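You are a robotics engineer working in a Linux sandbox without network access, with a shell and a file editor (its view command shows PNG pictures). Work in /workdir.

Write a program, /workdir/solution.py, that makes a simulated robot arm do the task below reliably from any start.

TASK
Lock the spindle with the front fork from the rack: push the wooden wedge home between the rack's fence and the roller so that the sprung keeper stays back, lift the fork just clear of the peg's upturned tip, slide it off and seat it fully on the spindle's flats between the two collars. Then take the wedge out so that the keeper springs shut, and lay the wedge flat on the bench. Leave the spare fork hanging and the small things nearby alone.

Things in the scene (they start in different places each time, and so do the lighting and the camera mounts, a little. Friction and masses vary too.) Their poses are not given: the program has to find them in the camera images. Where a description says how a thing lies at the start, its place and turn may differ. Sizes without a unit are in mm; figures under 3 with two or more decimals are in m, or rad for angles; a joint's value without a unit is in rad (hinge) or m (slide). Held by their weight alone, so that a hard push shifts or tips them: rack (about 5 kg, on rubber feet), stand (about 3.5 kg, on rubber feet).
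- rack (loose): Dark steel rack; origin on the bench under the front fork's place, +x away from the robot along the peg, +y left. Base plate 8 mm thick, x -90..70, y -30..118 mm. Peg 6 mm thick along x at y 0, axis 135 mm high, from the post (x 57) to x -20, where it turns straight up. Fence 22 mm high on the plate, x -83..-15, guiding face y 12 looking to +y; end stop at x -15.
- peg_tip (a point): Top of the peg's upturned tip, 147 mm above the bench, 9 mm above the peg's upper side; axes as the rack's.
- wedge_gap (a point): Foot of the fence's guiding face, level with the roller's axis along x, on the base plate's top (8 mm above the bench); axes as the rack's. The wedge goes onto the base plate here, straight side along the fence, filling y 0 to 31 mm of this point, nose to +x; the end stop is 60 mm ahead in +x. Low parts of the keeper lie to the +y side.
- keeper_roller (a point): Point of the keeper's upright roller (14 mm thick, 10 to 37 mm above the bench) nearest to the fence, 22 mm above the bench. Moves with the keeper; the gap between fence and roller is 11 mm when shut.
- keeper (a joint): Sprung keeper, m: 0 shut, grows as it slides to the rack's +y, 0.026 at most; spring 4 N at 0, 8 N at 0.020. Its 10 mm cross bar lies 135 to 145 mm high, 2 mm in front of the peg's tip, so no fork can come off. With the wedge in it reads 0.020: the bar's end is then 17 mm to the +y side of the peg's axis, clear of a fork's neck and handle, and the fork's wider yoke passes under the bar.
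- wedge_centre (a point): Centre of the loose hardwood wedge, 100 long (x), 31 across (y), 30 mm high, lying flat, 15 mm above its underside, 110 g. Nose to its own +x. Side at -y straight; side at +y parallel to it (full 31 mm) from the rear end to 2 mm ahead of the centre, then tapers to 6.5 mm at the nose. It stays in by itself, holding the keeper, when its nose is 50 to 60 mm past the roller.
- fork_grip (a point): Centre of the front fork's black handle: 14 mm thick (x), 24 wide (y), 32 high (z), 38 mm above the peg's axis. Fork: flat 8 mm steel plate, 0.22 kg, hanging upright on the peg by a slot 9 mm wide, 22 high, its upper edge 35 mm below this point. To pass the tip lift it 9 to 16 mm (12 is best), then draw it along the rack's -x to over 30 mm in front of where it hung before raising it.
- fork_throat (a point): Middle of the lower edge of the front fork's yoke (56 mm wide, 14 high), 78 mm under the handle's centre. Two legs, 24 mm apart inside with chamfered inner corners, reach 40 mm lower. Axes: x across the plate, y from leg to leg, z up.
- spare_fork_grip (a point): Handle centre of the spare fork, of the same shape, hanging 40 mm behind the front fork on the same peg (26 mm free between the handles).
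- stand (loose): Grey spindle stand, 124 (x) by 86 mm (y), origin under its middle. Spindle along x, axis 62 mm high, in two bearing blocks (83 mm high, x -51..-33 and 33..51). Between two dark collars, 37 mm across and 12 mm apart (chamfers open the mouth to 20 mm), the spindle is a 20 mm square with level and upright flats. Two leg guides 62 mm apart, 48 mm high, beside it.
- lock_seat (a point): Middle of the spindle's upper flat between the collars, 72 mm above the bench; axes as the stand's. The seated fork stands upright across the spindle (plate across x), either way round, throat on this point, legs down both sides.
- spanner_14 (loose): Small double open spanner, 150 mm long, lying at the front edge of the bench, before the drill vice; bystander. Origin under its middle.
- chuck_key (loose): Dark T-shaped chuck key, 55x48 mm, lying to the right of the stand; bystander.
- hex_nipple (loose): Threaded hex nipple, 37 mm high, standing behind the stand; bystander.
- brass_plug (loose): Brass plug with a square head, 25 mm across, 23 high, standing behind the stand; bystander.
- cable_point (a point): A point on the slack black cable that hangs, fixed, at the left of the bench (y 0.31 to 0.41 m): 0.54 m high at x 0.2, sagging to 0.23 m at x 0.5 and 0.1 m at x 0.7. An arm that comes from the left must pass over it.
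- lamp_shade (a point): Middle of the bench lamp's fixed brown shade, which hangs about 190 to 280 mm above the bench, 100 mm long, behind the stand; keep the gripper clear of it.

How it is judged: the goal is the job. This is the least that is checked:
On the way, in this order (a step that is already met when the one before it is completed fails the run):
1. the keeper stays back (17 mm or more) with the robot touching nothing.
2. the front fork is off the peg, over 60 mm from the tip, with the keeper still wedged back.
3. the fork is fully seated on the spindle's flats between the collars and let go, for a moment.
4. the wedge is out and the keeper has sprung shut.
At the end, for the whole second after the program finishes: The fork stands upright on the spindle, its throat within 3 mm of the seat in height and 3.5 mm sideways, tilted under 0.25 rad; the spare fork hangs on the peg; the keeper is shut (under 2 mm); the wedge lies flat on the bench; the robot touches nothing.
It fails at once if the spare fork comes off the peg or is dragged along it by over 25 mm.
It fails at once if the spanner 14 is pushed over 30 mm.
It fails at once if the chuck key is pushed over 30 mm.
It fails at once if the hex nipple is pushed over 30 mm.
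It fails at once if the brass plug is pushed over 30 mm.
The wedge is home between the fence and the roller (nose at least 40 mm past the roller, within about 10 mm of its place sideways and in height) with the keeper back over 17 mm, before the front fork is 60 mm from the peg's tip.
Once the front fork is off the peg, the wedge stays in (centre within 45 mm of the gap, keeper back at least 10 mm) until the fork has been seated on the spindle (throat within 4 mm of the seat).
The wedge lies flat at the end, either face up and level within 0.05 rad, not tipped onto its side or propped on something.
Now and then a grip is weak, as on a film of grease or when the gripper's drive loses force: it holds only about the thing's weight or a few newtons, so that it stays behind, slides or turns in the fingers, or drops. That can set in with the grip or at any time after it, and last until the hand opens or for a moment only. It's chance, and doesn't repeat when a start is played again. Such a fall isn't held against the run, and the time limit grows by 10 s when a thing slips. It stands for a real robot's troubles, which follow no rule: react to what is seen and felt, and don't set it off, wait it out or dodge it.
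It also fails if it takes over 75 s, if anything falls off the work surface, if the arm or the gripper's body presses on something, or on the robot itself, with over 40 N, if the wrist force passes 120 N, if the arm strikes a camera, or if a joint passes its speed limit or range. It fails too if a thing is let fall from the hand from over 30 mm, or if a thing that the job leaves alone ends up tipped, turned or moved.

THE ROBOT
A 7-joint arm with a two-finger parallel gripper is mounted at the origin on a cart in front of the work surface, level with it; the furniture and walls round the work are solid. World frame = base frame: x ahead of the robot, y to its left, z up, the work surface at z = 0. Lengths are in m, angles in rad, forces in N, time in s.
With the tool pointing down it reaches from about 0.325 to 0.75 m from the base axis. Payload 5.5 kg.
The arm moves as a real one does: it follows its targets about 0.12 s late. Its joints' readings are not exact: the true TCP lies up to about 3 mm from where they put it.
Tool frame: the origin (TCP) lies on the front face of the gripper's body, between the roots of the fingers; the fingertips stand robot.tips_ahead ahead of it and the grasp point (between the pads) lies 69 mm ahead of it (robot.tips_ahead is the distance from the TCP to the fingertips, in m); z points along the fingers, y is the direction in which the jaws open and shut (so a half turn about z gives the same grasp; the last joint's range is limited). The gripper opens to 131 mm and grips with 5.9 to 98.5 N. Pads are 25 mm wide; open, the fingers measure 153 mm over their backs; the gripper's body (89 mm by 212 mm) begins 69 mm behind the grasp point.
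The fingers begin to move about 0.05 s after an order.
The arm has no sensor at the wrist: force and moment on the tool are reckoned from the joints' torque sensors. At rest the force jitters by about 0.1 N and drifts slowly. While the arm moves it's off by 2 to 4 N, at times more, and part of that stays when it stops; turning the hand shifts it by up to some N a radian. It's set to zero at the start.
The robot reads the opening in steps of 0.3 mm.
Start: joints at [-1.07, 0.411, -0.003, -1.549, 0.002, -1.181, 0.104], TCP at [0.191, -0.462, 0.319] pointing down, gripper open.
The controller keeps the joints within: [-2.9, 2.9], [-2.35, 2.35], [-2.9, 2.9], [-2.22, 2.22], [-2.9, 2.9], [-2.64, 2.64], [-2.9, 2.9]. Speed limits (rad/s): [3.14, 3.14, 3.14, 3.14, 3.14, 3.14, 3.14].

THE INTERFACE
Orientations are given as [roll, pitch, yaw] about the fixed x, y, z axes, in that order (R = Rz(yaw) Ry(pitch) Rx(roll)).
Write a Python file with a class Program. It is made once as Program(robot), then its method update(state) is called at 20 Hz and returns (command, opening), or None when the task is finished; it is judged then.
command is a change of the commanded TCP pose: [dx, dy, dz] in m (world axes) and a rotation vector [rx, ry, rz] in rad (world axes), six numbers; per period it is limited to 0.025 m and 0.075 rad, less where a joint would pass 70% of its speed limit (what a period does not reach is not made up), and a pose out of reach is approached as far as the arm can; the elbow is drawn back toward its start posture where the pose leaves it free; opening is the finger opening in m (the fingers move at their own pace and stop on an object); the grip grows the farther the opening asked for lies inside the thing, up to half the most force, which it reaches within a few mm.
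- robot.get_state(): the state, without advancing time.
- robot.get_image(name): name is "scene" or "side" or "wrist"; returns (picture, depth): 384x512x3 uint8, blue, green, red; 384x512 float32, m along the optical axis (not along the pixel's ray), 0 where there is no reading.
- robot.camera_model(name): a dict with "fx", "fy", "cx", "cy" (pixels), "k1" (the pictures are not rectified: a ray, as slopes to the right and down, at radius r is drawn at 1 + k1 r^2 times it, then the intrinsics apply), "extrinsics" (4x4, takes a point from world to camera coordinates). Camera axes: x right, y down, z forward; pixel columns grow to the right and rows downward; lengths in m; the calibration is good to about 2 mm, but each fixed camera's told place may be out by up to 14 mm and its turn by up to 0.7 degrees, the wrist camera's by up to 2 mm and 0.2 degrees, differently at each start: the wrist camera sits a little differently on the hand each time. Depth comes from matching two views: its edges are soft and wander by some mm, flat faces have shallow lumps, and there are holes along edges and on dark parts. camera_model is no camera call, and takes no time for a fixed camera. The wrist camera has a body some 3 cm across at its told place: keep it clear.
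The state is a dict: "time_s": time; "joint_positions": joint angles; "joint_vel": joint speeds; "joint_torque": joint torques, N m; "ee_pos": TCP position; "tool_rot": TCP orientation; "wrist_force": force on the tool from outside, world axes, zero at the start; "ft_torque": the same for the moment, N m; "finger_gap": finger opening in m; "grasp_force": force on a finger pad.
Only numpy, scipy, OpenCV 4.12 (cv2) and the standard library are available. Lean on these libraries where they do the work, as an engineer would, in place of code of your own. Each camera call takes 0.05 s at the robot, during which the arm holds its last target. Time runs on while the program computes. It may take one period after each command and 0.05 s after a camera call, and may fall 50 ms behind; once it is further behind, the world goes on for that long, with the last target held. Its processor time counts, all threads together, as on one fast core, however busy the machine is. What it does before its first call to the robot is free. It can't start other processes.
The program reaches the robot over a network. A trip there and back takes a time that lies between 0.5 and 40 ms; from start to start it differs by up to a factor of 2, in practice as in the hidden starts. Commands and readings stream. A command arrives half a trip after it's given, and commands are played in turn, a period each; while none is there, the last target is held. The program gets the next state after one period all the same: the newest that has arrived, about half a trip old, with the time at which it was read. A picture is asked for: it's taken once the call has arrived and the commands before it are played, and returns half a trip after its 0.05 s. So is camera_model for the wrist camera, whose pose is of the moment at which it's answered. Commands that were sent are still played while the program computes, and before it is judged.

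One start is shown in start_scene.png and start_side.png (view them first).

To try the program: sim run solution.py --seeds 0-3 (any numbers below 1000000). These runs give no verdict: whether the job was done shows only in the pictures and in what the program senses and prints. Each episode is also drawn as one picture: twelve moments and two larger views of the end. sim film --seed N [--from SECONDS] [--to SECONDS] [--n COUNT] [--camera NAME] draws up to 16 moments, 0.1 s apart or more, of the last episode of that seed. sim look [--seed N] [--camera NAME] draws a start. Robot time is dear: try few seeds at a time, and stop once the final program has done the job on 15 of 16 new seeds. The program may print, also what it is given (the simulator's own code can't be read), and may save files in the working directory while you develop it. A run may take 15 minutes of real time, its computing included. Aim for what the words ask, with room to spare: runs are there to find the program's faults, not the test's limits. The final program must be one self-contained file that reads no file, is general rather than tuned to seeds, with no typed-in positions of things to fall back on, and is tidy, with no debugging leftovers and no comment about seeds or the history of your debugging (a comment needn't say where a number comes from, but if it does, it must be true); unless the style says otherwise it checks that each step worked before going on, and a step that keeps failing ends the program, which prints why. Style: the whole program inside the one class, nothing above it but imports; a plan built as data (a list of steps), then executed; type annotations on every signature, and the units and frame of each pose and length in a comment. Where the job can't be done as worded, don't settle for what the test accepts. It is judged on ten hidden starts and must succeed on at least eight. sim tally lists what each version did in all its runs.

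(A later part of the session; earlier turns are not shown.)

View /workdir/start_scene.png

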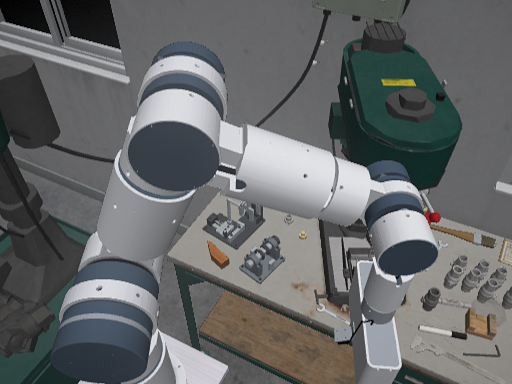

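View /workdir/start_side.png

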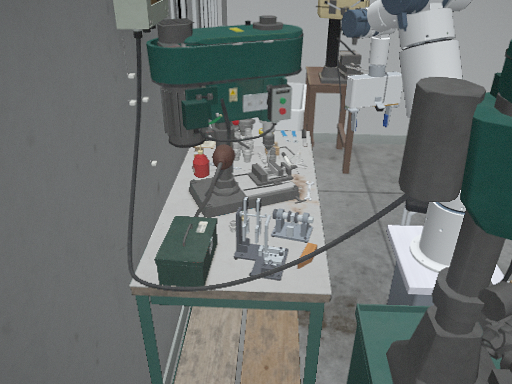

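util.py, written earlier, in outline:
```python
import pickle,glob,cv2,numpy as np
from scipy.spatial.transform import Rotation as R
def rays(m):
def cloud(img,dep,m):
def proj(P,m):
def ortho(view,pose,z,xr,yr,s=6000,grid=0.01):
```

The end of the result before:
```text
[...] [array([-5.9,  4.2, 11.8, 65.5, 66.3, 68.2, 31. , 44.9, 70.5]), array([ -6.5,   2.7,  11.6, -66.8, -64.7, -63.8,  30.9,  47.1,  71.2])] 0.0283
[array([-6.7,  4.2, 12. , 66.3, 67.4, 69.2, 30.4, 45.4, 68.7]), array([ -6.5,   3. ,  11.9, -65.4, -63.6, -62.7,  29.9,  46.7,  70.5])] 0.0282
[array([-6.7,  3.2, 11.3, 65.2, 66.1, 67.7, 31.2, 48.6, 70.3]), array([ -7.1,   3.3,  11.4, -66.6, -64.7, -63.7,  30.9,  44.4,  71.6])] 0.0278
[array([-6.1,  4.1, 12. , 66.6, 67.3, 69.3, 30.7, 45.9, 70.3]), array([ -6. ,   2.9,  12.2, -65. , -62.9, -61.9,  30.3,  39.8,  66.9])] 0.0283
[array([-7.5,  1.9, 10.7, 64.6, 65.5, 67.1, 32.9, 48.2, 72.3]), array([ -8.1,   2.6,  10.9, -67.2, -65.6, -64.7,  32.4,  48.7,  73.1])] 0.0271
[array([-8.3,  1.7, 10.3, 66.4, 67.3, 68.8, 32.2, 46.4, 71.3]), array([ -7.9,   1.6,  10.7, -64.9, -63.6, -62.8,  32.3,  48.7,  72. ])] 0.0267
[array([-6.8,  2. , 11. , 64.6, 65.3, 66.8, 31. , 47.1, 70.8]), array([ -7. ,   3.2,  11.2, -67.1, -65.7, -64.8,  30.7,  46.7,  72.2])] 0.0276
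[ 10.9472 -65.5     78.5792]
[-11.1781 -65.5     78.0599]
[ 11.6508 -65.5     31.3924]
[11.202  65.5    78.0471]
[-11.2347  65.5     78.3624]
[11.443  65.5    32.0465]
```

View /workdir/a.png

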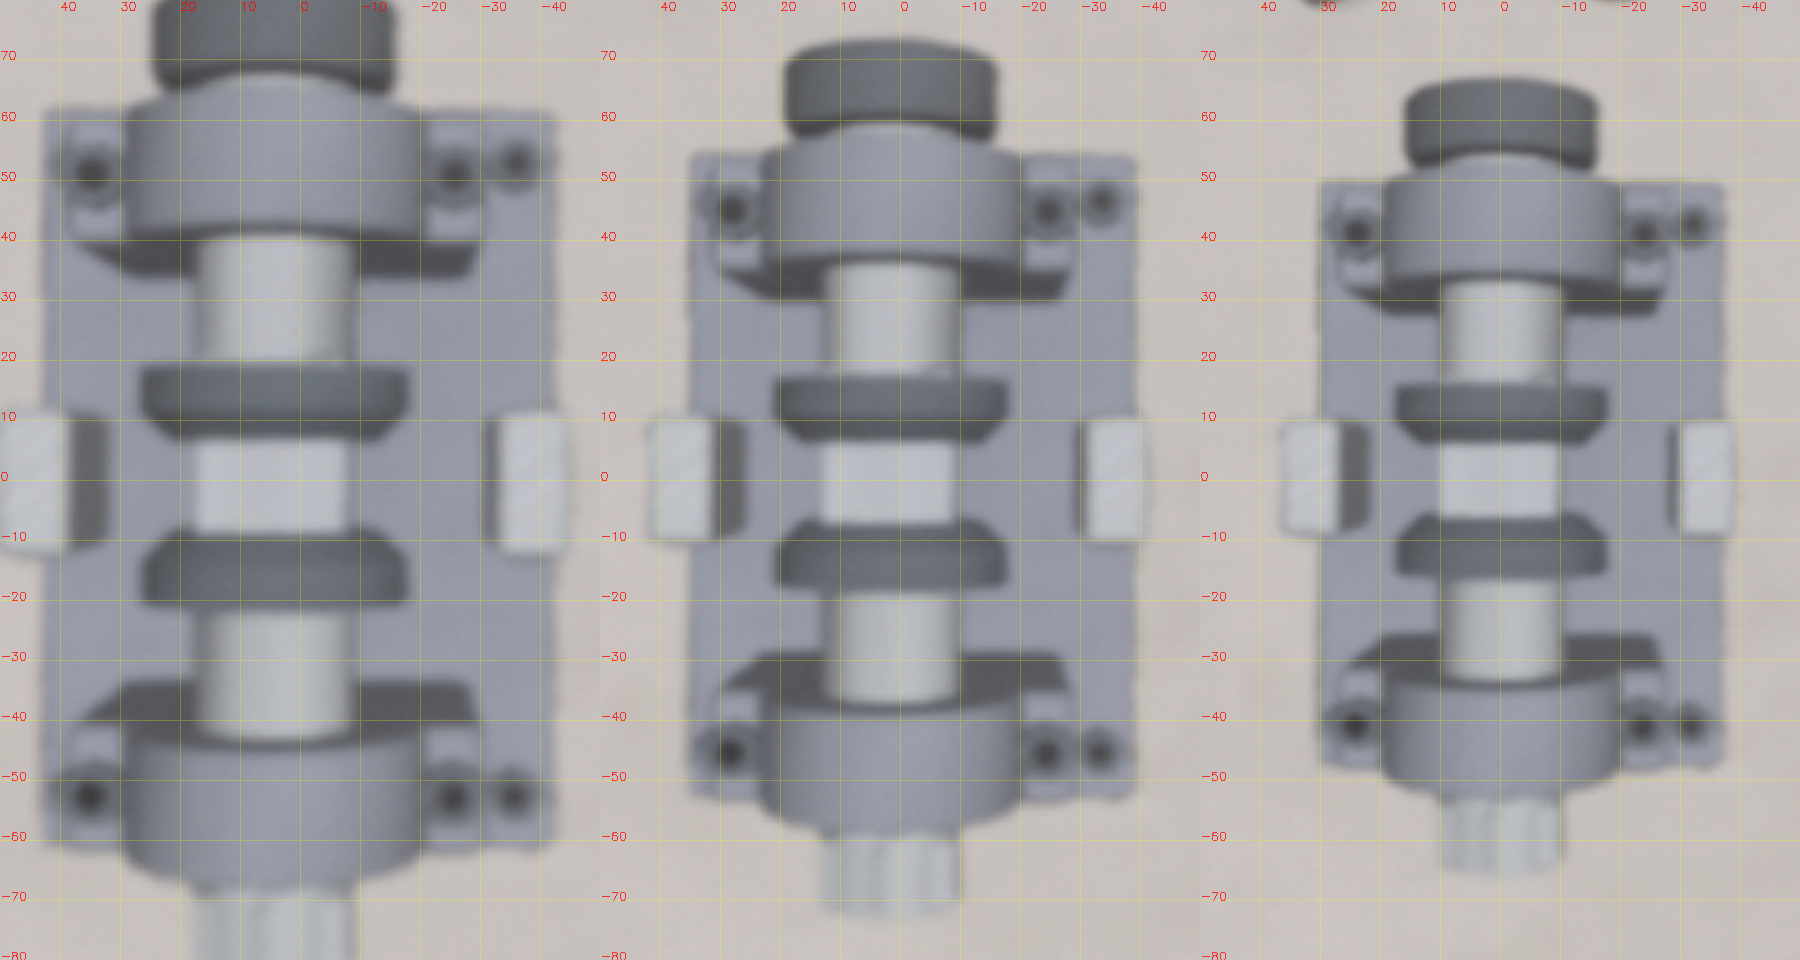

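```bash
cd /workdir; cat > v8.py <<'E'
from util import *
L=pickle.load(open(sorted(glob.glob('d/p1_*'))[0],'rb'))['log']
off=np.array([0.0003,-0.0033,0.0055])
for i in list(range(96,175))+list(range(440,len(L),3)):
    s,p,rv,op=L[i]
    print(i,'%.3f'%s['time_s'],p*1000,((s['ee_pos']-off-p)*1000).round(1),((s['ee_pos']-off-L[i-4][1])*1000).round(1),s['wrist_force'].round(1),op,round(s['finger_gap'],4),round(s['grasp_force'],1))
E
python3 v8.py
```

```text
96 5.017 [470.  50. 160.] [-0.5 -0.3 -0.6] [-0.5 -0.3 -0.6] [0.5 4.3 3. ] 0.131 0.131 0.0
97 5.067 [470.  50. 160.] [ 0.2 -0.   0.1] [ 0.2 -0.   0.1] [-0.4  4.7  2. ] 0.131 0.131 0.0
98 5.117 [470.  50. 160.] [0.3 0.  0.1] [0.3 0.  0.1] [-0.6  5.1  2.1] 0.131 0.131 0.0
99 5.167 [470.  50. 160.] [0.7 0.3 0.5] [0.7 0.3 0.5] [-0.5  5.6  3. ] 0.131 0.131 0.0
100 5.217 [469.4169  50.1458 159.5627] [1.6 0.3 1.1] [1.  0.5 0.7] [-0.1  5.6  2.3] 0.131 0.131 0.0
101 5.325 [467.7843  50.5539 158.3382] [3.5 0.  2.8] [1.3 0.6 1.1] [-0.3  5.7  2.3] 0.131 0.131 0.0
102 5.375 [465.277   51.1808 156.4577] [ 5.3 -0.8  4.3] [0.6 0.4 0.8] [0.3 4.7 2.4] 0.131 0.131 0.0
103 5.425 [462.07    51.9825 154.0525] [ 7.1 -2.3  6.1] [-0.8 -0.3  0.2] [0.3 4.5 2.3] 0.131 0.131 0.0
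104 5.475 [458.3382  52.9155 151.2536] [ 8.6 -4.4  7.3] [-2.5 -1.7 -1. ] [1.5 4.  1.8] 0.131 0.131 0.0
105 5.525 [454.2566  53.9359 148.1924] [ 9.8 -5.1  7.5] [-3.7 -1.8 -2.6] [1.7 4.5 2.3] 0.131 0.131 0.0
106 5.575 [450.  55. 145.] [11.  -5.1  8.1] [-4.2 -1.3 -3.3] [0.9 3.3 3. ] 0.131 0.131 0.0
107 5.625 [445.7434  56.0641 141.8076] [12.1 -5.1  8.7] [-4.2 -1.  -3.6] [0.7 4.  2.5] 0.131 0.131 0.0
108 5.675 [441.6618  57.0845 138.7464] [12.6 -5.1  9. ] [-4.1 -0.9 -3.5] [2.1 6.  2.3] 0.131 0.131 0.0
109 5.725 [437.93    58.0175 135.9475] [12.8 -4.9  9.6] [-3.6 -0.9 -2.7] [2.3 4.9 2. ] 0.131 0.131 0.0
110 5.775 [434.723   58.8192 133.5423] [12.9 -4.7 10.7] [-2.4 -0.9 -0.8] [2.4 4.3 1.7] 0.131 0.131 0.0
111 5.825 [432.2157  59.4461 131.6618] [12.2 -4.1 10.3] [-1.3 -0.7  0.2] [2.8 4.6 1.2] 0.131 0.131 0.0
112 5.875 [430.5831  59.8542 130.4373] [10.3 -3.8  8.9] [-0.8 -1.   0.5] [2.3 5.6 1.2] 0.131 0.131 0.0
113 5.925 [430.  60. 130.] [ 7.6 -3.1  6.6] [-0.3 -1.1  0.7] [1.5 5.8 0.9] 0.131 0.131 0.0
114 5.975 [430.  60. 130.] [ 5.  -2.5  4.3] [ 0.3 -1.3  0.8] [0.1 3.8 0.8] 0.131 0.131 0.0
115 6.025 [430.  60. 130.] [ 3.2 -2.1  2.7] [ 1.  -1.5  1.1] [3.9 3.6 0.5] 0.131 0.131 0.0
116 6.075 [430.  60. 130.] [ 2.1 -1.8  1.8] [ 1.5 -1.6  1.4] [3.7 4.5 1.6] 0.131 0.131 0.0
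117 6.125 [430.  60. 130.] [ 1.3 -1.5  1.4] [ 1.3 -1.5  1.4] [2.3 4.5 0.1] 0.131 0.131 0.0
118 6.175 [430.  60. 130.] [ 0.8 -1.1  1.2] [ 0.8 -1.1  1.2] [1.2 4.2 0.5] 0.131 0.131 0.0
119 6.225 [430.  60. 130.] [ 0.6 -0.9  1.2] [ 0.6 -0.9  1.2] [1.  4.5 0.6] 0.131 0.131 0.0
120 6.275 [430.  60. 130.] [ 0.5 -0.7  1.1] [ 0.5 -0.7  1.1] [0.7 4.1 0.2] 0.131 0.131 0.0
121 6.325 [430.  60. 130.] [ 0.5 -0.4  0.9] [ 0.5 -0.4  0.9] [0.5 5.1 0.3] 0.131 0.131 0.0
122 6.375 [430.145   58.695  130.5075] [0.4 1.2 0.1] [ 0.6 -0.1  0.7] [0.3 3.9 0.2] 0.131 0.131 0.0
123 6.475 [430.56  54.96 131.96] [-0.   5.9 -1.8] [0.5 0.8 0.2] [ 2.9  3.9 -0.2] 0.131 0.131 0.0
124 6.525 [431.215   49.065  134.2525] [-0.8 12.1 -4.1] [0.5 1.2 0.1] [3.1 3.5 0.5] 0.131 0.131 0.0
125 6.575 [432.08  41.28 137.28] [-1.7 19.4 -6.9] [0.3 0.7 0.4] [ 3.6  5.3 -0.2] 0.131 0.131 0.0
126 6.625 [433.125   31.875  140.9375] [ -3.   26.9 -10.1] [-0.   0.1  0.3] [2.8 6.4 1.6] 0.131 0.131 0.0
127 6.675 [434.32  21.12 145.12] [ -4.5  32.3 -13.7] [-0.7 -1.5 -0.6] [ 1.1  7.  -0.4] 0.131 0.131 0.0
128 6.725 [435.635    9.285  149.7225] [ -5.5  36.2 -16.1] [-1.1 -3.6 -0.7] [ 2.4  5.7 -1.4] 0.131 0.131 0.0
129 6.775 [437.04  -3.36 154.64] [ -5.6  39.8 -17.5] [-0.7 -4.8 -0.2] [ 1.7  7.4 -0.3] 0.131 0.131 0.0
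130 6.825 [438.505  -16.545  159.7675] [ -5.8  42.8 -18.7] [-0.4 -5.7  0.1] [ 0.4  7.4 -0.9] 0.131 0.131 0.0
131 6.875 [440. -30. 165.] [ -5.8  44.8 -19.4] [-0.2 -6.3  0.5] [ 1.3  5.3 -0.2] 0.131 0.131 0.0
132 6.925 [441.495  -43.455  170.2325] [ -5.8  46.1 -19.8] [ 0.1 -6.6  0.7] [ 3.6  6.6 -0.5] 0.131 0.131 0.0
133 6.975 [442.96 -56.64 175.36] [ -5.8  46.3 -19.9] [ 0.1 -7.   0.8] [2.1 6.7 0.2] 0.131 0.131 0.0
134 7.025 [444.365  -69.285  180.2775] [ -5.7  45.7 -19.7] [ 0.2 -7.1  0.8] [ 1.8  5.7 -0. ] 0.131 0.131 0.0
135 7.075 [445.68 -81.12 184.88] [ -5.5  44.1 -19.1] [ 0.2 -7.   0.8] [ 0.1  6.  -1.5] 0.131 0.131 0.0
136 7.125 [446.875  -91.875  189.0625] [ -5.3  41.5 -18.2] [ 0.1 -6.9  0.7] [1.1 3.9 0.8] 0.131 0.131 0.0
137 7.175 [ 447.92 -101.28  192.72] [ -4.9  38.1 -16.9] [ 0.  -6.6  0.5] [0.8 4.8 0.6] 0.131 0.131 0.0
138 7.225 [ 448.785  -109.065   195.7475] [ -4.6  33.6 -15.3] [-0.2 -6.2  0.2] [ 1.9  4.4 -0.3] 0.131 0.131 0.0
139 7.275 [ 449.44 -114.96  198.04] [ -4.2  28.2 -13.3] [-0.5 -5.6 -0.2] [2.4 5.3 0.6] 0.131 0.131 0.0
140 7.325 [ 449.855  -118.695   199.4925] [ -3.8  21.9 -11. ] [-0.8 -4.9 -0.5] [1.2 4.7 0.5] 0.131 0.131 0.0
141 7.375 [ 450. -120.  200.] [-3.1 14.7 -8.3] [-1. -4. -1.] [2.5 3.5 1.2] 0.131 0.131 0.0
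142 7.425 [ 450. -120.  200.] [-2.6  8.  -5.9] [-1.4 -2.9 -1.6] [0.3 4.1 0.1] 0.131 0.131 0.0
143 7.475 [ 450. -120.  200.] [-2.1  3.5 -4. ] [-1.5 -1.5 -2.1] [ 0.8  4.2 -0.4] 0.131 0.131 0.0
144 7.525 [ 450. -120.  200.] [-1.7  1.3 -2.7] [-1.5 -0.  -2.2] [0.3 4.4 1.3] 0.131 0.131 0.0
145 7.575 [ 450. -120.  200.] [-1.2  0.7 -1.9] [-1.2  0.7 -1.9] [1.1 5.  0.7] 0.131 0.131 0.0
146 7.625 [ 450. -120.  200.] [-0.9  0.9 -1.3] [-0.9  0.9 -1.3] [ 2.   5.3 -0.9] 0.131 0.131 0.0
147 7.675 [ 450. -120.  200.] [-0.6  0.9 -0.9] [-0.6  0.9 -0.9] [ 2.4  4.9 -0.4] 0.131 0.131 0.0
148 7.725 [ 450. -120.  200.] [-0.4  0.7 -0.6] [-0.4  0.7 -0.6] [2.4 4.7 0.3] 0.131 0.131 0.0
149 7.775 [ 450. -120.  200.] [-0.2  0.8 -0.5] [-0.2  0.8 -0.5] [2.4 5.  1. ] 0.131 0.131 0.0
150 7.825 [ 450. -120.  200.] [ 0.1  0.8 -0.3] [ 0.1  0.8 -0.3] [1.9 4.9 0.8] 0.131 0.131 0.0
151 7.933 [ 450. -120.  200.] [ 0.4  0.7 -0.2] [ 0.4  0.7 -0.2] [1.9 4.  0.3] 0.131 0.131 0.0
152 7.983 [ 450. -120.  200.] [0.4 0.7 0. ] [0.4 0.7 0. ] [1.1 4.3 0.9] 0.131 0.131 0.0
153 8.033 [ 450. -120.  200.] [ 2.8 -0.2  0.7] [ 2.8 -0.2  0.7] [0.7 5.2 1.8] 0.131 0.131 0.0
154 8.083 [ 450. -120.  200.] [ 4.1 -0.9  1.1] [ 4.1 -0.9  1.1] [1.3 4.8 1.1] 0.131 0.131 0.0
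155 8.133 [ 450. -120.  200.] [ 3.8 -0.7  0.8] [ 3.8 -0.7  0.8] [1.5 5.4 1. ] 0.131 0.131 0.0
156 8.183 [ 450. -120.  200.] [ 3.4 -0.4  0.9] [ 3.4 -0.4  0.9] [-0.3  3.3  0.9] 0.131 0.131 0.0
157 8.233 [ 450. -120.  200.] [3.3 0.4 1.2] [3.3 0.4 1.2] [-0.9  5.2  0.6] 0.131 0.131 0.0
158 8.283 [ 450. -120.  200.] [3.3 1.5 1.6] [3.3 1.5 1.6] [-0.4  3.4  1.8] 0.131 0.131 0.0
159 8.333 [ 450. -120.  200.] [2.9 1.7 2.1] [2.9 1.7 2.1] [1.2 4.2 0.6] 0.131 0.131 0.0
160 8.383 [ 450. -120.  200.] [2.2 1.3 2.5] [2.2 1.3 2.5] [-1.   5.4  0.9] 0.131 0.131 0.0
161 8.433 [ 450. -120.  200.] [1.9 1.1 2.8] [1.9 1.1 2.8] [-1.3  4.7 -1.2] 0.131 0.131 0.0
162 8.483 [ 450. -120.  200.] [2.4 1.3 2.8] [2.4 1.3 2.8] [-0.3  4.6  1.9] 0.131 0.131 0.0
163 8.533 [ 450. -120.  200.] [2.8 1.5 2.4] [2.8 1.5 2.4] [-0.7  5.1  0.9] 0.131 0.131 0.0
164 8.583 [ 450. -120.  200.] [2.5 1.1 2.3] [2.5 1.1 2.3] [-0.6  4.5  0.7] 0.131 0.131 0.0
165 8.633 [ 450. -120.  200.] [2.2 0.4 2.4] [2.2 0.4 2.4] [-0.7  5.5  2.1] 0.131 0.131 0.0
166 8.683 [ 450. -120.  200.] [ 1.8 -0.1  2.3] [ 1.8 -0.1  2.3] [-0.   4.6  1.2] 0.131 0.131 0.0
167 8.733 [ 450.6587 -118.9461  200.5928] [ 0.8 -1.6  1.8] [ 1.4 -0.5  2.4] [0.4 5.1 0.9] 0.131 0.131 0.0
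168 8.833 [ 452.5483 -115.9227  202.2935] [-1.5 -5.3  0.2] [ 1.  -1.2  2.5] [-0.3  5.2  1.5] 0.131 0.131 0.0
169 8.883 [ 455.5394 -111.137   204.9854] [ -4.7 -10.2  -2.6] [ 0.8 -1.3  2.4] [0.1 4.7 2.4] 0.131 0.131 0.0
170 8.933 [ 459.5022 -104.7965  208.552 ] [ -9.1 -15.1  -6.6] [0.4 0.1 2. ] [ 1.   3.  -0.2] 0.131 0.131 0.0
171 8.983 [464.3073 -97.1083 212.8766] [-14.4 -19.5 -10.9] [-0.8  2.4  1.4] [-0.5  3.5 -0.7] 0.131 0.131 0.0
172 9.033 [469.8251 -88.2799 217.8426] [-17.4 -23.8 -13.8] [-0.1  3.8  1.7] [-0.2  3.6 -0.1] 0.131 0.131 0.0
173 9.083 [475.9259 -78.5185 223.3333] [-19.4 -28.  -15.9] [1.  4.6 2.4] [1.8 1.3 0.5] 0.131 0.131 0.0
174 9.133 [482.4803 -68.0315 229.2323] [-21.3 -31.2 -17.9] [1.7 5.6 2.8] [0.9 2.3 0.9] 0.131 0.131 0.0
440 22.658 [520.   0. 290.] [-0.2 -0.6  1.5] [-0.2 -0.6  1.5] [0.  1.4 0.6] 0.131 0.131 0.0
443 22.808 [520.   0. 290.] [ 0.1 -0.   1. ] [ 0.1 -0.   1. ] [0.5 0.6 1. ] 0.131 0.131 0.0
446 22.958 [520.   0. 290.] [ 1.5  0.6 -0.4] [ 1.5  0.6 -0.4] [0.5 1.8 2. ] 0.131 0.131 0.0
449 23.108 [520.   0. 290.] [ 0.5  0.2 -0.3] [ 0.5  0.2 -0.3] [-0.8  1.9  2. ] 0.131 0.131 0.0
452 23.317 [520.   0. 290.] [-0.2  0.1  0.3] [-0.2  0.1  0.3] [0.5 1.  1.1] 0.06 0.1258 0.0
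455 23.467 [520.   0. 290.] [-0.   0.1  0.2] [-0.   0.1  0.2] [0.7 1.2 1. ] 0.06 0.094 0.0
458 23.617 [520.   0. 290.] [0.1 0.1 0.3] [0.1 0.1 0.3] [0.4 1.5 0.8] 0.06 0.0638 0.0
461 23.767 [520.   0. 290.] [0.2 0.1 0.4] [0.2 0.1 0.4] [0.6 1.3 0.5] 0.06 0.0603 0.0
464 23.917 [520.   0. 290.] [0.2 0.  0.3] [0.2 0.  0.3] [0.7 1.1 0.5] 0.06 0.06 0.0
467 24.067 [520.   0. 290.] [0.2 0.1 0.3] [0.2 0.1 0.3] [0.7 1.2 0.3] 0.06 0.06 0.0
470 24.217 [520.   0. 290.] [0.2 0.1 0.3] [0.2 0.1 0.3] [0.6 1.3 0.4] 0.06 0.06 0.0
473 24.367 [520.   0. 290.] [0.3 0.1 0.3] [0.3 0.1 0.3] [0.5 1.3 0.5] 0.06 0.06 0.0
476 24.567 [520.   0. 290.] [0.3 0.1 0.3] [0.3 0.1 0.3] [0.6 1.4 0.4] 0.024 0.0548 0.0
479 24.717 [520.   0. 290.] [0.2 0.1 0.3] [0.2 0.1 0.3] [0.6 1.7 0.7] 0.024 0.0277 0.0
482 24.867 [520.   0. 290.] [0.3 0.1 0.3] [0.3 0.1 0.3] [0.6 1.  0.8] 0.024 0.0241 0.0
485 25.017 [520.   0. 290.] [0.3 0.  0.4] [0.3 0.  0.4] [0.9 1.1 0.6] 0.024 0.0241 0.0
488 25.167 [520.   0. 290.] [0.3 0.1 0.4] [0.3 0.1 0.4] [0.9 1.2 0.7] 0.024 0.0241 0.0
491 25.317 [520.   0. 290.] [0.3 0.1 0.3] [0.3 0.1 0.3] [0.9 1.3 0.6] 0.024 0.0241 0.0
494 25.467 [520.   0. 290.] [0.3 0.1 0.3] [0.3 0.1 0.3] [0.8 1.3 0.6] 0.024 0.0241 0.0
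497 25.617 [520.   0. 290.] [0.3 0.1 0.3] [0.3 0.1 0.3] [0.9 1.4 0.6] 0.024 0.0241 0.0
500 25.825 [520.   0. 290.] [0.3 0.1 0.4] [0.3 0.1 0.4] [0.8 1.5 0.7] 0.0 0.0189 0.0
503 25.975 [520.   0. 290.] [0.3 0.1 0.3] [0.3 0.1 0.3] [1.1 1.4 0.3] 0.0 0.0011 0.0
506 26.125 [520.   0. 290.] [0.3 0.1 0.3] [0.3 0.1 0.3] [0.8 0.9 0.3] 0.0 0.0005 0.0
509 26.275 [520.   0. 290.] [0.3 0.1 0.3] [0.3 0.1 0.3] [0.8 1.1 0.2] 0.0 0.0005 0.0
512 26.425 [520.   0. 290.] [0.2 0.1 0.3] [0.2 0.1 0.3] [0.7 1.  0.2] 0.0 0.0005 0.0
515 26.575 [520.   0. 290.] [0.3 0.1 0.3] [0.3 0.1 0.3] [0.8 1.  0.1] 0.0 0.0005 0.0
518 26.725 [520.   0. 290.] [0.3 0.1 0.3] [0.3 0.1 0.3] [0.8 1.  0.2] 0.0 0.0005 0.0
521 26.875 [520.   0. 290.] [0.3 0.1 0.3] [0.3 0.1 0.3] [0.7 1.  0.3] 0.0 0.0005 0.0
```

```bash
cd /workdir; cat > solution.py <<'E'
from collections.abc import Generator, Sequence
from types import SimpleNamespace
from typing import Any

import cv2
import numpy as np
from scipy.optimize import least_squares
from scipy.spatial.transform import Rotation


class Program:
    """Wedges the keeper back, seats the front fork on the spindle, and lays the wedge down.

    Units: m, rad, N and s, except where a comment says mm or px. A pose is a 4x4 matrix, in
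    the world frame as the joint readings give it unless another frame is named.
    Frames: rack and stand as in the task; wedge at its centre, nose to +x; fork at its
    handle's centre, x across the plate, z up; hand at the grasp point, x toward the wrist
    camera, y along the jaws' travel, z toward the wrist (unturned, it points straight down).
    """

    Motion = Generator[np.ndarray, None, Any]  # yields one six-number command per period

    PERIOD = 0.05  # s
    TRIES = 4  # failures of one step that end the program
    GRASP_AHEAD = 0.069  # m, from the TCP to the grasp point along the fingers
    OPEN = 0.131  # m, widest opening
    TRAVEL_Z = 0.23  # m, world; at this hand height the fingers pass over the hanging forks
    SURVEY = (0.46, 0.0, TRAVEL_Z)  # m, world; hand place that shows the bench to the camera
    CAMERA_X = 0.081  # m, hand frame

    WEDGE_WIDTH = 0.031  # m
    WEDGE_GRIP = (-0.039, 0.0, 0.008)  # m, wedge frame; at the end that stays outside the fence
    WEDGE_TOP = ((-50, -15.5), (50, -15.5), (50, -9), (2, 15.5), (-50, 15.5))  # mm, wedge frame
    ROLLER_X = -0.075  # m, rack frame
    LANE_Y = 0.0275  # m, rack frame; wedge centre with its straight side on the fence
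    LANE_Z = 0.023  # m, rack frame; wedge centre when it lies on the base plate
    LANE_START = -0.147  # m, rack frame; wedge centre with its nose just short of the plate
    LANE_HOME = -0.068  # m, rack frame; wedge centre with its nose 57 mm past the roller

    HANDLE_WIDTH = 0.024  # m
    FORK_GRIP = (-0.003, 0.0, 0.0)  # m, fork frame
    HANG_Z = 0.173  # m, rack frame; handle centre of a hanging fork
    UNHOOK_LIFT = 0.012  # m, rack +z
    UNHOOK_X = -0.052  # m, rack frame; here the fork can rise past the keeper's bar
    SEATED_Z = 0.150  # m, stand frame; handle centre of the seated fork
    CARRY_Z = 0.215  # m, stand frame; handle centre with the legs clear of the bearing blocks

    # Seen from above, as (x0, x1, y0, y1, height) in mm in the thing's frame; later boxes on top.
    RACK_BOXES = ((-100, 10, -40, 128, 0), (-90, 0, -30, 118, 8), (0, 70, -30, 44, 8),
                  (-83, -7, 2, 12, 30), (-83, -30, 28, 68, 26), (-68, -30, 96, 118, 36))
    STAND_BOXES = ((-72, 72, -53, 53, 0), (-62, 62, -43, 43, 10), (-10, 10, -41, -31, 48),
                   (-10, 10, 31, 41, 48), (-66, 66, -11, 11, 72), (-16, 16, -17, 17, 75),
                   (-51, -33, -28, 28, 75), (33, 51, -28, 28, 75))
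    BANDS = (-0.005, 0.004, 0.016, 0.055, 0.095)  # m above the bench; limits of four height bands

    def __init__(self, robot: Any) -> None:
        self.robot = robot
        # Each step: its name, its action, and the step to go back to if it fails.
        self.plan = [
            ("survey", self._survey, "survey"),
            ("measure stand", self._measure_stand, "survey"),
            ("pick up wedge", self._take_wedge, "pick up wedge"),
            ("push wedge home", self._push_wedge, "pick up wedge"),
            ("grasp fork", self._grasp_fork, "grasp fork"),
            ("unhook fork", self._unhook_fork, "grasp fork"),
            ("seat fork", self._seat_fork, "grasp fork"),
            ("take wedge out", self._take_wedge, "take wedge out"),
            ("lay wedge down", self._lay_wedge, "take wedge out"),
        ]
        self.state = robot.get_state()
        self.target = self._hand()  # commanded hand pose
        self.opening = self.OPEN  # m, commanded
        self.camera_shift = np.zeros(3)  # m, hand frame; true camera place less the told one
        self.rays: np.ndarray | None = None  # per pixel, camera frame, scaled to z = 1
        self.rack = self.stand = self.wedge = self.fork = np.eye(4)  # latest known poses
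        self.wedge_rest = np.eye(4)  # pose in which the wedge was found on the bench
        self.held = np.eye(4)  # pose of the held thing, hand frame
        self.commands = self._execute()

    def update(self, state: dict) -> tuple[np.ndarray, float] | None:
        self.state = state
        command = next(self.commands, None)
        return None if command is None else (command, self.opening)

    def _execute(self) -> Motion:
        """Runs the plan; a step fails by raising RuntimeError."""
        names = [name for name, _, _ in self.plan]
        failures = dict.fromkeys(names, 0)
        index = 0
        while index < len(self.plan):
            name, action, fallback = self.plan[index]
            try:
                yield from action()
                index += 1
            except RuntimeError as error:
                failures[name] += 1
                print(f"{self.state['time_s']:.1f} s: '{name}' failed: {error}")
                if failures[name] >= self.TRIES:
                    print(f"Giving up: '{name}' failed {self.TRIES} times.")
                    return
                index = names.index(fallback)
        print(f"Done after {self.state['time_s']:.1f} s.")

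    #STEPS

    # ---------------------------------------------------------------- finding things

    def _look(self) -> SimpleNamespace:
        """A wrist picture of the resting arm, with its points in the world frame."""
        picture, depth = self.robot.get_image("wrist")
        lens = self.robot.camera_model("wrist")
        if self.rays is None:
            matrix = np.array([[lens["fx"], 0, lens["cx"]], [0, lens["fy"], lens["cy"]], [0, 0, 1]])
            pixels = np.indices(depth.shape, np.float32)[::-1].reshape(2, -1).T
            slopes = cv2.undistortPoints(pixels[:, None], matrix, np.array([lens["k1"], 0, 0, 0]))
            self.rays = cv2.convertPointsToHomogeneous(slopes).reshape(*depth.shape, 3)
        self.state = self.robot.get_state()
        hand = self._hand()
        camera = np.linalg.inv(lens["extrinsics"])
        camera[:3, 3] += hand[:3, :3] @ self.camera_shift
        points = cv2.transform(self.rays * depth[..., None], camera[:3])
        points[depth <= 0] = np.nan
        heights = points[::3, ::3, 2]
        heights = heights[np.abs(heights) < 0.006]
        light = ((np.arange(256, dtype=np.float32) / 255) ** 2.2)[picture]  # linear intensities
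        return SimpleNamespace(
            picture=picture, lens=lens, camera=camera, hand=hand, points=points,
            floor=float(np.median(heights)) if heights.size else 0.0,  # m, world z of the bench
            nearest=cv2.erode(np.where(depth > 0, depth, np.float32(9)), np.ones((3, 3))),
            grey=cv2.cvtColor(light, cv2.COLOR_BGR2GRAY), warmth=light[..., 2] - light[..., 0])

    def _calibrate(self, view: SimpleNamespace) -> None:
        """Finds the camera's true place on the hand from the blue pads of the open fingers."""
        y = 500 * self.state["finger_gap"]  # mm, hand frame; the pads' faces
        left = [(11.3, y, -9.5), (-11.3, y, -9.5), (-11.3, y, 5)]  # mm, hand frame
        right = [(-11.3, -y, 5), (-11.3, -y, -9.5), (11.3, -y, -9.5)]
        left_end = [(-5, y + 2.5, 37.5), (11.3, y + 2.5, 37.5), (11.3, y + 2.5, -9.5)]
        right_end = [(11.3, -y - 2.5, -9.5), (11.3, -y - 2.5, 37.5), (-5, -y - 2.5, 37.5)]
        edges = [edge for line in (left, right, left_end, right_end) for edge in self._chain(line)]
        blueness = view.picture[..., 0].astype(np.float32) - view.picture[..., 2]
        seen = self._fit_edges(view, blueness / 255, view.hand, edges, (0, 1, 2), "finger pads")
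        self.camera_shift = self.camera_shift - self._relative(view.hand, seen)[:3, 3]

    def _match_heights(self, view: SimpleNamespace, boxes: Sequence[tuple]) -> np.ndarray:
        """Rough pose of a thing on the bench that faces about along the world's x."""
        cell, half = 0.003, 48  # m per grid cell; cells from the template's middle to its edge
        points = view.points.reshape(-1, 3) - (0, 0, view.floor)
        points = points[(points[:, 2] > self.BANDS[0]) & (points[:, 2] < self.BANDS[-1])]
        corner = points[:, :2].min(axis=0) - half * cell
        cells = np.rint((points[:, :2] - corner) / cell).astype(int)
        heights = np.full(cells.max(axis=0) + half + 1, -1, np.float32)
        np.maximum.at(heights, tuple(cells.T), points[:, 2].astype(np.float32))
        bands = np.arange(1, len(self.BANDS))
        seen = (np.digitize(heights, self.BANDS)[..., None] == bands).astype(np.float32)
        model = np.full((2 * half + 1,) * 2, -1.0)
        for *extent, height in boxes:
            x0, x1, y0, y1 = np.rint(np.array(extent) / 1000 / cell).astype(int) + half
            model[x0:x1 + 1, y0:y1 + 1] = height / 1000
        template = (np.digitize(model, self.BANDS)[..., None] == bands).astype(np.float32)
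        template /= np.maximum(template.sum(axis=(0, 1)), 1)
        best, pose = 0.0, np.eye(4)
        for yaw in np.linspace(-0.6, 0.6, 21):
            turn = cv2.getRotationMatrix2D((half, half), np.degrees(yaw), 1)
            scores = cv2.matchTemplate(seen, cv2.warpAffine(template, turn, model.shape), cv2.TM_CCORR)
            _, score, _, (column, row) = cv2.minMaxLoc(scores)
            if score > best:
                x, y = corner + (np.array([row, column]) + half) * cell
                best, pose = score, self._pose(x, y, view.floor, yaw=yaw)
        return pose

    def _find_rack(self, view: SimpleNamespace, guess: np.ndarray) -> np.ndarray:
        """The rack's pose from its dark base plate's outline and its bright fence."""
        plate = [(0, 50, 8), (0, 118, 8), (-90, 118, 8), (-90, -30, 8), (70, -30, 8)][::-1]  # mm
        fence = [(-15, 12, 30), (-83, 12, 30), (-83, 2, 30), (-15, 2, 30)]  # mm
        edges = self._chain(plate, skirt=8) + self._chain(fence)
        return self._fit_edges(view, view.grey, self._level(guess, view.floor), edges, (0, 1, 5), "rack")

    def _find_stand(self, view: SimpleNamespace, guess: np.ndarray) -> np.ndarray:
        """The stand's pose from its base's outline, its leg guides and the spindle's flat."""
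        edges = (self._chain(self._rectangle(-62, 62, -43, 43, 10)[::-1], skirt=10)  # mm
                 + self._chain([(-10, 31, 48), (10, 31, 48)]) + self._chain([(10, -31, 48), (-10, -31, 48)])
                 + 3 * self._chain(self._rectangle(-6, 6, -10, 10, 72)))
        return self._fit_edges(view, view.grey, self._level(guess, view.floor), edges, (0, 1, 5), "stand")

    def _find_wedge(self, view: SimpleNamespace) -> np.ndarray:
        """The wedge's pose, lying or held, from the plane and the outline of its orange top."""
        orange = cv2.inRange(cv2.cvtColor(view.picture, cv2.COLOR_BGR2HSV), (5, 90, 50), (19, 255, 255))
        height = view.points[..., 2] - view.floor
        points = view.points[(cv2.erode(orange, np.ones((3, 3))) > 0) & (height > 0.012) & (height < 0.1)]
        self._require(len(points) > 200, "the wedge is not in view")
        points = points[::len(points) // 1000 + 1].astype(float)
        points = points[np.linalg.norm(points - np.median(points, axis=0), axis=1) < 0.08]
        terms = np.c_[points[:, :2] - points[:, :2].mean(axis=0), np.ones(len(points))]
        plane = least_squares(lambda p: terms @ p - points[:, 2], [0, 0, np.percentile(points[:, 2], 70)],
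                              loss="cauchy", f_scale=0.001, x_scale=[10, 10, 1])
        top = points[np.abs(plane.fun) < 0.0025]
        centre = top.mean(axis=0)
        along = np.linalg.svd(top - centre, full_matrices=False)[2][0]
        up = np.array([-plane.x[0], -plane.x[1], 1])
        up /= np.linalg.norm(up)
        outline = np.array(self.WEDGE_TOP) / 1000
        sides = np.roll(outline, -1, axis=0) - outline
        outward = sides[:, ::-1] * (1, -1) / np.linalg.norm(sides, axis=1, keepdims=True)
        fits = []
        for nose in (along, -along):
            rough = np.eye(4)
            rough[:3, :3] = Rotation.align_vectors([up, nose], np.eye(3)[[2, 0]], [np.inf, 1])[0].as_matrix()
            rough[:3, 3] = centre - 0.015 * up

            def overhang(change: np.ndarray) -> np.ndarray:
                flat = self._local(rough @ self._pose(*change[:2], yaw=change[2]), top)[:, :2]
                return np.maximum((flat @ outward.T - (outline * outward).sum(axis=1)).max(axis=1) + 0.002, 0)

            fit = least_squares(overhang, [0.009, 0.002, 0.0], x_scale=[1, 1, 30], max_nfev=15)
            fits.append((fit.cost, rough @ self._pose(*fit.x[:2], yaw=fit.x[2])))
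        guess = min(fits, key=lambda fit: fit[0])[1]
        edges = self._chain([(x, y, 15) for x, y in self.WEDGE_TOP + self.WEDGE_TOP[:1]])
        return self._fit_edges(view, view.warmth, guess, edges, (0, 1, 5), "wedge")

    def _fit_edges(self, view: SimpleNamespace, image: np.ndarray, pose: np.ndarray,
                   edges: list[tuple], free: tuple[int, ...], name: str) -> np.ndarray:
        """Refines a pose until the model's edges lie on the steps in the image.

        free picks the changes allowed out of (x, y, z, roll, pitch, yaw), in the thing's frame.
        """
        eye = self._local(pose, view.camera[:3, 3])
        samples, tangents = [], []
        for start, end, skirt in edges:
            length = np.linalg.norm(end - start)
            tangent = (end - start) / length
            if np.cross(tangent, eye - start)[2] > 0:
                start = start - (0, 0, skirt)
            for distance in np.linspace(0.0015, length - 0.0015, max(3, int(length / 0.002))):
                samples.append(start + distance * tangent)
                tangents.append(tangent)
        samples, tangents = np.array(samples), np.array(tangents)
        basis = np.eye(6)[:, free] * np.array([1, 1, 1, 20, 20, 20])[:, None] / 1000
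        for reach in (5, 3, 2):  # px, searched to each side of an edge
            pixels, depths = self._project(view, pose, samples)
            along = self._project(view, pose, samples + 0.001 * tangents)[0] - pixels
            normals = along[:, ::-1] * (1, -1) / np.linalg.norm(along, axis=1, keepdims=True)
            column, row = np.rint(pixels).astype(int).T
            rows, columns = image.shape
            shown = (column > reach) & (column < columns - reach) & (row > reach) & (row < rows - reach)
            shown[shown] = view.nearest[row[shown], column[shown]] > depths[shown] - 0.02
            offsets = np.arange(-reach - 1, reach + 1.1, 0.25)
            grid = (pixels[:, None] + offsets[:, None] * normals[:, None]).astype(np.float32)
            profiles = cv2.remap(image, grid, None, cv2.INTER_CUBIC, borderMode=cv2.BORDER_REPLICATE)
            steps = profiles[:, 8:] - profiles[:, :-8]
            peaks = steps.argmax(axis=1)
            found = shown & (steps.max(axis=1) > 0.015) & (peaks > 0) & (peaks < steps.shape[1] - 1)
            self._require(found.sum() >= 10, f"the {name} cannot be made out")
            goals = pixels + offsets[4 + peaks, None] * normals

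            def misfit(change: np.ndarray) -> np.ndarray:
                moved = self._project(view, pose @ self._pose(*basis @ change), samples[found])[0]
                return np.r_[((moved - goals[found]) * normals[found]).sum(axis=1), 0.05 * change]

            fit = least_squares(misfit, np.zeros(len(free)), loss="cauchy", f_scale=reach / 5, xtol=1e-3)
            pose = pose @ self._pose(*basis @ fit.x)
        agreed = np.sum(np.abs(fit.fun[:-len(free)]) < 1) / shown.sum()
        self.dbg = (name, view, pixels, goals, shown, found, agreed)  #DBG
        self._require(agreed > 0.4, f"only {agreed:.0%} of the {name}'s edges fit the picture")
        return pose

    # ---------------------------------------------------------------- geometry

    @staticmethod
    def _require(condition: bool, complaint: str) -> None:
        if not condition:
            raise RuntimeError(complaint)

    @staticmethod
    def _pose(x: float = 0, y: float = 0, z: float = 0,
              roll: float = 0, pitch: float = 0, yaw: float = 0) -> np.ndarray:
        pose = np.eye(4)
        pose[:3, :3] = Rotation.from_euler("xyz", (roll, pitch, yaw)).as_matrix()
        pose[:3, 3] = x, y, z
        return pose

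    @staticmethod
    def _angles(pose: np.ndarray) -> np.ndarray:
        """Roll, pitch and yaw of a pose."""
        return Rotation.from_matrix(pose[:3, :3]).as_euler("xyz")

    @staticmethod
    def _relative(frame: np.ndarray, pose: np.ndarray) -> np.ndarray:
        """A world pose expressed in the given frame."""
        return np.linalg.inv(frame) @ pose

    @staticmethod
    def _local(frame: np.ndarray, points: np.ndarray) -> np.ndarray:
        """World points expressed in the given frame."""
        return (points - frame[:3, 3]) @ frame[:3, :3]

    def _level(self, pose: np.ndarray, z: float) -> np.ndarray:
        """The same place and heading, level, at world height z."""
        return self._pose(pose[0, 3], pose[1, 3], z, yaw=self._angles(pose)[2])

    def _project(self, view: SimpleNamespace, pose: np.ndarray,
                 points: np.ndarray) -> tuple[np.ndarray, np.ndarray]:
        """Pixels (column, row) and depths of points given in the frame of pose."""
        seen = self._local(self._relative(pose, view.camera), points)
        slopes, lens = seen[:, :2] / seen[:, 2:], view.lens
        slopes = slopes * (1 + lens["k1"] * (slopes ** 2).sum(axis=1, keepdims=True))
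        return slopes * (lens["fx"], lens["fy"]) + (lens["cx"], lens["cy"]), seen[:, 2]

    @staticmethod
    def _chain(corners: Sequence[tuple], skirt: float = 0) -> list[tuple]:
        """Edges (m) along corners (mm), with the brighter side to the left as seen from above.

        skirt (mm) is the height of a dark side under the edge: where that side faces the
        camera, the outline runs along its foot.
        """
        points = np.array(corners, float) / 1000
        return [(start, end, skirt / 1000) for start, end in zip(points, points[1:])]

    @staticmethod
    def _rectangle(x0: float, x1: float, y0: float, y1: float, z: float) -> list[tuple]:
        """Corners of a level rectangle, anticlockwise and closed, in the unit given."""
        return [(x0, y0, z), (x1, y0, z), (x1, y1, z), (x0, y1, z), (x0, y0, z)]

    def _hand(self) -> np.ndarray:
        """The hand's measured pose."""
        tool = self._pose(*self.state["ee_pos"], *self.state["tool_rot"])
        return tool @ self._pose(z=self.GRASP_AHEAD, roll=np.pi)
E
cat > off.py <<'E'
from util import *
import time, importlib, solution
class Fake:
    tips_ahead=0.0809
    def set(s,v): s.v=v
    def get_image(s,n): return s.v[0]
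    def camera_model(s,n): return s.v[1]
    def get_state(s): return s.v[2]
class P(solution.Program):
    def __getattr__(s,n):
        if n.startswith('_'): return None
        raise AttributeError(n)
def mk(v):
    f=Fake();f.set(v);return f,P(f)
def draw(p,S=3,size=(150,190)):
    name,view,px,goals,shown,found,ag=p.dbg
    im=cv2.resize(view.picture,None,fx=S,fy=S,interpolation=cv2.INTER_CUBIC)
    for a,g,s,f in zip(px,goals,shown,found):
        cv2.circle(im,tuple(int(x) for x in (a+.5)*S),1,(0,255,0) if f else (0,0,255) if s else (255,0,255),-1)
    c=((px[shown].min(0)+px[shown].max(0))/2*S).astype(int);h,w=size[0]*S,size[1]*S
    im=cv2.copyMakeBorder(im,h,h,w,w,0);im=im[c[1]+h//2:c[1]+h//2+h,c[0]+w//2:c[0]+w//2+w].copy()
    cv2.putText(im,'%s %.2f'%(name,ag),(5,15),0,0.5,(0,255,255));return im
def xy(p,T): return np.r_[T[:3,3]*1000,p._angles(T)*1000].round(1)
def sheet(ims,n,fn):
    ims=ims+[ims[0]*0]*(-len(ims)%n);cv2.imwrite(fn,np.vstack([np.hstack(ims[i:i+n]) for i in range(0,len(ims),n)]))
E
cat > t1.py <<'E'
from off import *
ims=[];sh=[]
for fn in sorted(glob.glob('d/p2_*')):
    V=pickle.load(open(fn,'rb'))['views'];f,p=mk(V[0])
    t=time.process_time();v=p._look();p._calibrate(v);s0=p.camera_shift.copy();a=draw(p,3,(150,300));v=p._look();t1=time.process_time()
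    r0=p._match_heights(v,p.RACK_BOXES);s0_=p._match_heights(v,p.STAND_BOXES);t2=time.process_time()
    r=p._find_rack(v,r0);b=draw(p);t3=time.process_time();w=p._find_wedge(v);c=draw(p,3,(150,110));t4=time.process_time();s1=p._find_stand(v,s0_)
    f.set(V[1]);v=p._look();s=p._find_stand(v,s1);d=draw(p,3,(150,120));p._calibrate(v)
    print('shift',(s0*1000).round(2),(p.camera_shift*1000).round(2),'t',np.diff([t,t1,t2,t3,t4]).round(2));sh.append(s0)
    print(' rack',xy(p,r),xy(p,r0)-xy(p,r));print(' stand',xy(p,s),xy(p,s1)-xy(p,s),xy(p,s0_)-xy(p,s));print(' wedge',xy(p,w))
    ims.append(np.hstack([a,b,c,d]))
print(np.mean(sh,0),np.std(sh,0))
sheet(ims[:4],1,'a.png')
E
python3 t1.py
```

View /workdir/a.png

```text
Traceback (most recent call last):
  File "/workdir/t1.py", line 5, in <module>
    t=time.process_time();v=p._look();p._calibrate(v);s0=p.camera_shift.copy();a=draw(p,3,(150,300));v=p._look();t1=time.process_time()
                                      ~~~~~~~~~~~~^^^
  File "/workdir/solution.py", line 141, in _calibrate
    seen = self._fit_edges(view, blueness / 255, view.hand, edges, (0, 1, 2), "finger pads")
  File "/workdir/solution.py", line 263, in _fit_edges
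    self._require(agreed > 0.4, f"only {agreed:.0%} of the {name}'s edges fit the picture")
    ~~~~~~~~~~~~~^^^^^^^^^^^^^^^^^^^^^^^^^^^^^^^^^^^^^^^^^^^^^^^^^^^^^^^^^^^^^^^^^^^^^^^^^^
  File "/workdir/solution.py", line 271, in _require
    raise RuntimeError(complaint)
RuntimeError: only 19% of the finger pads's edges fit the picture
```

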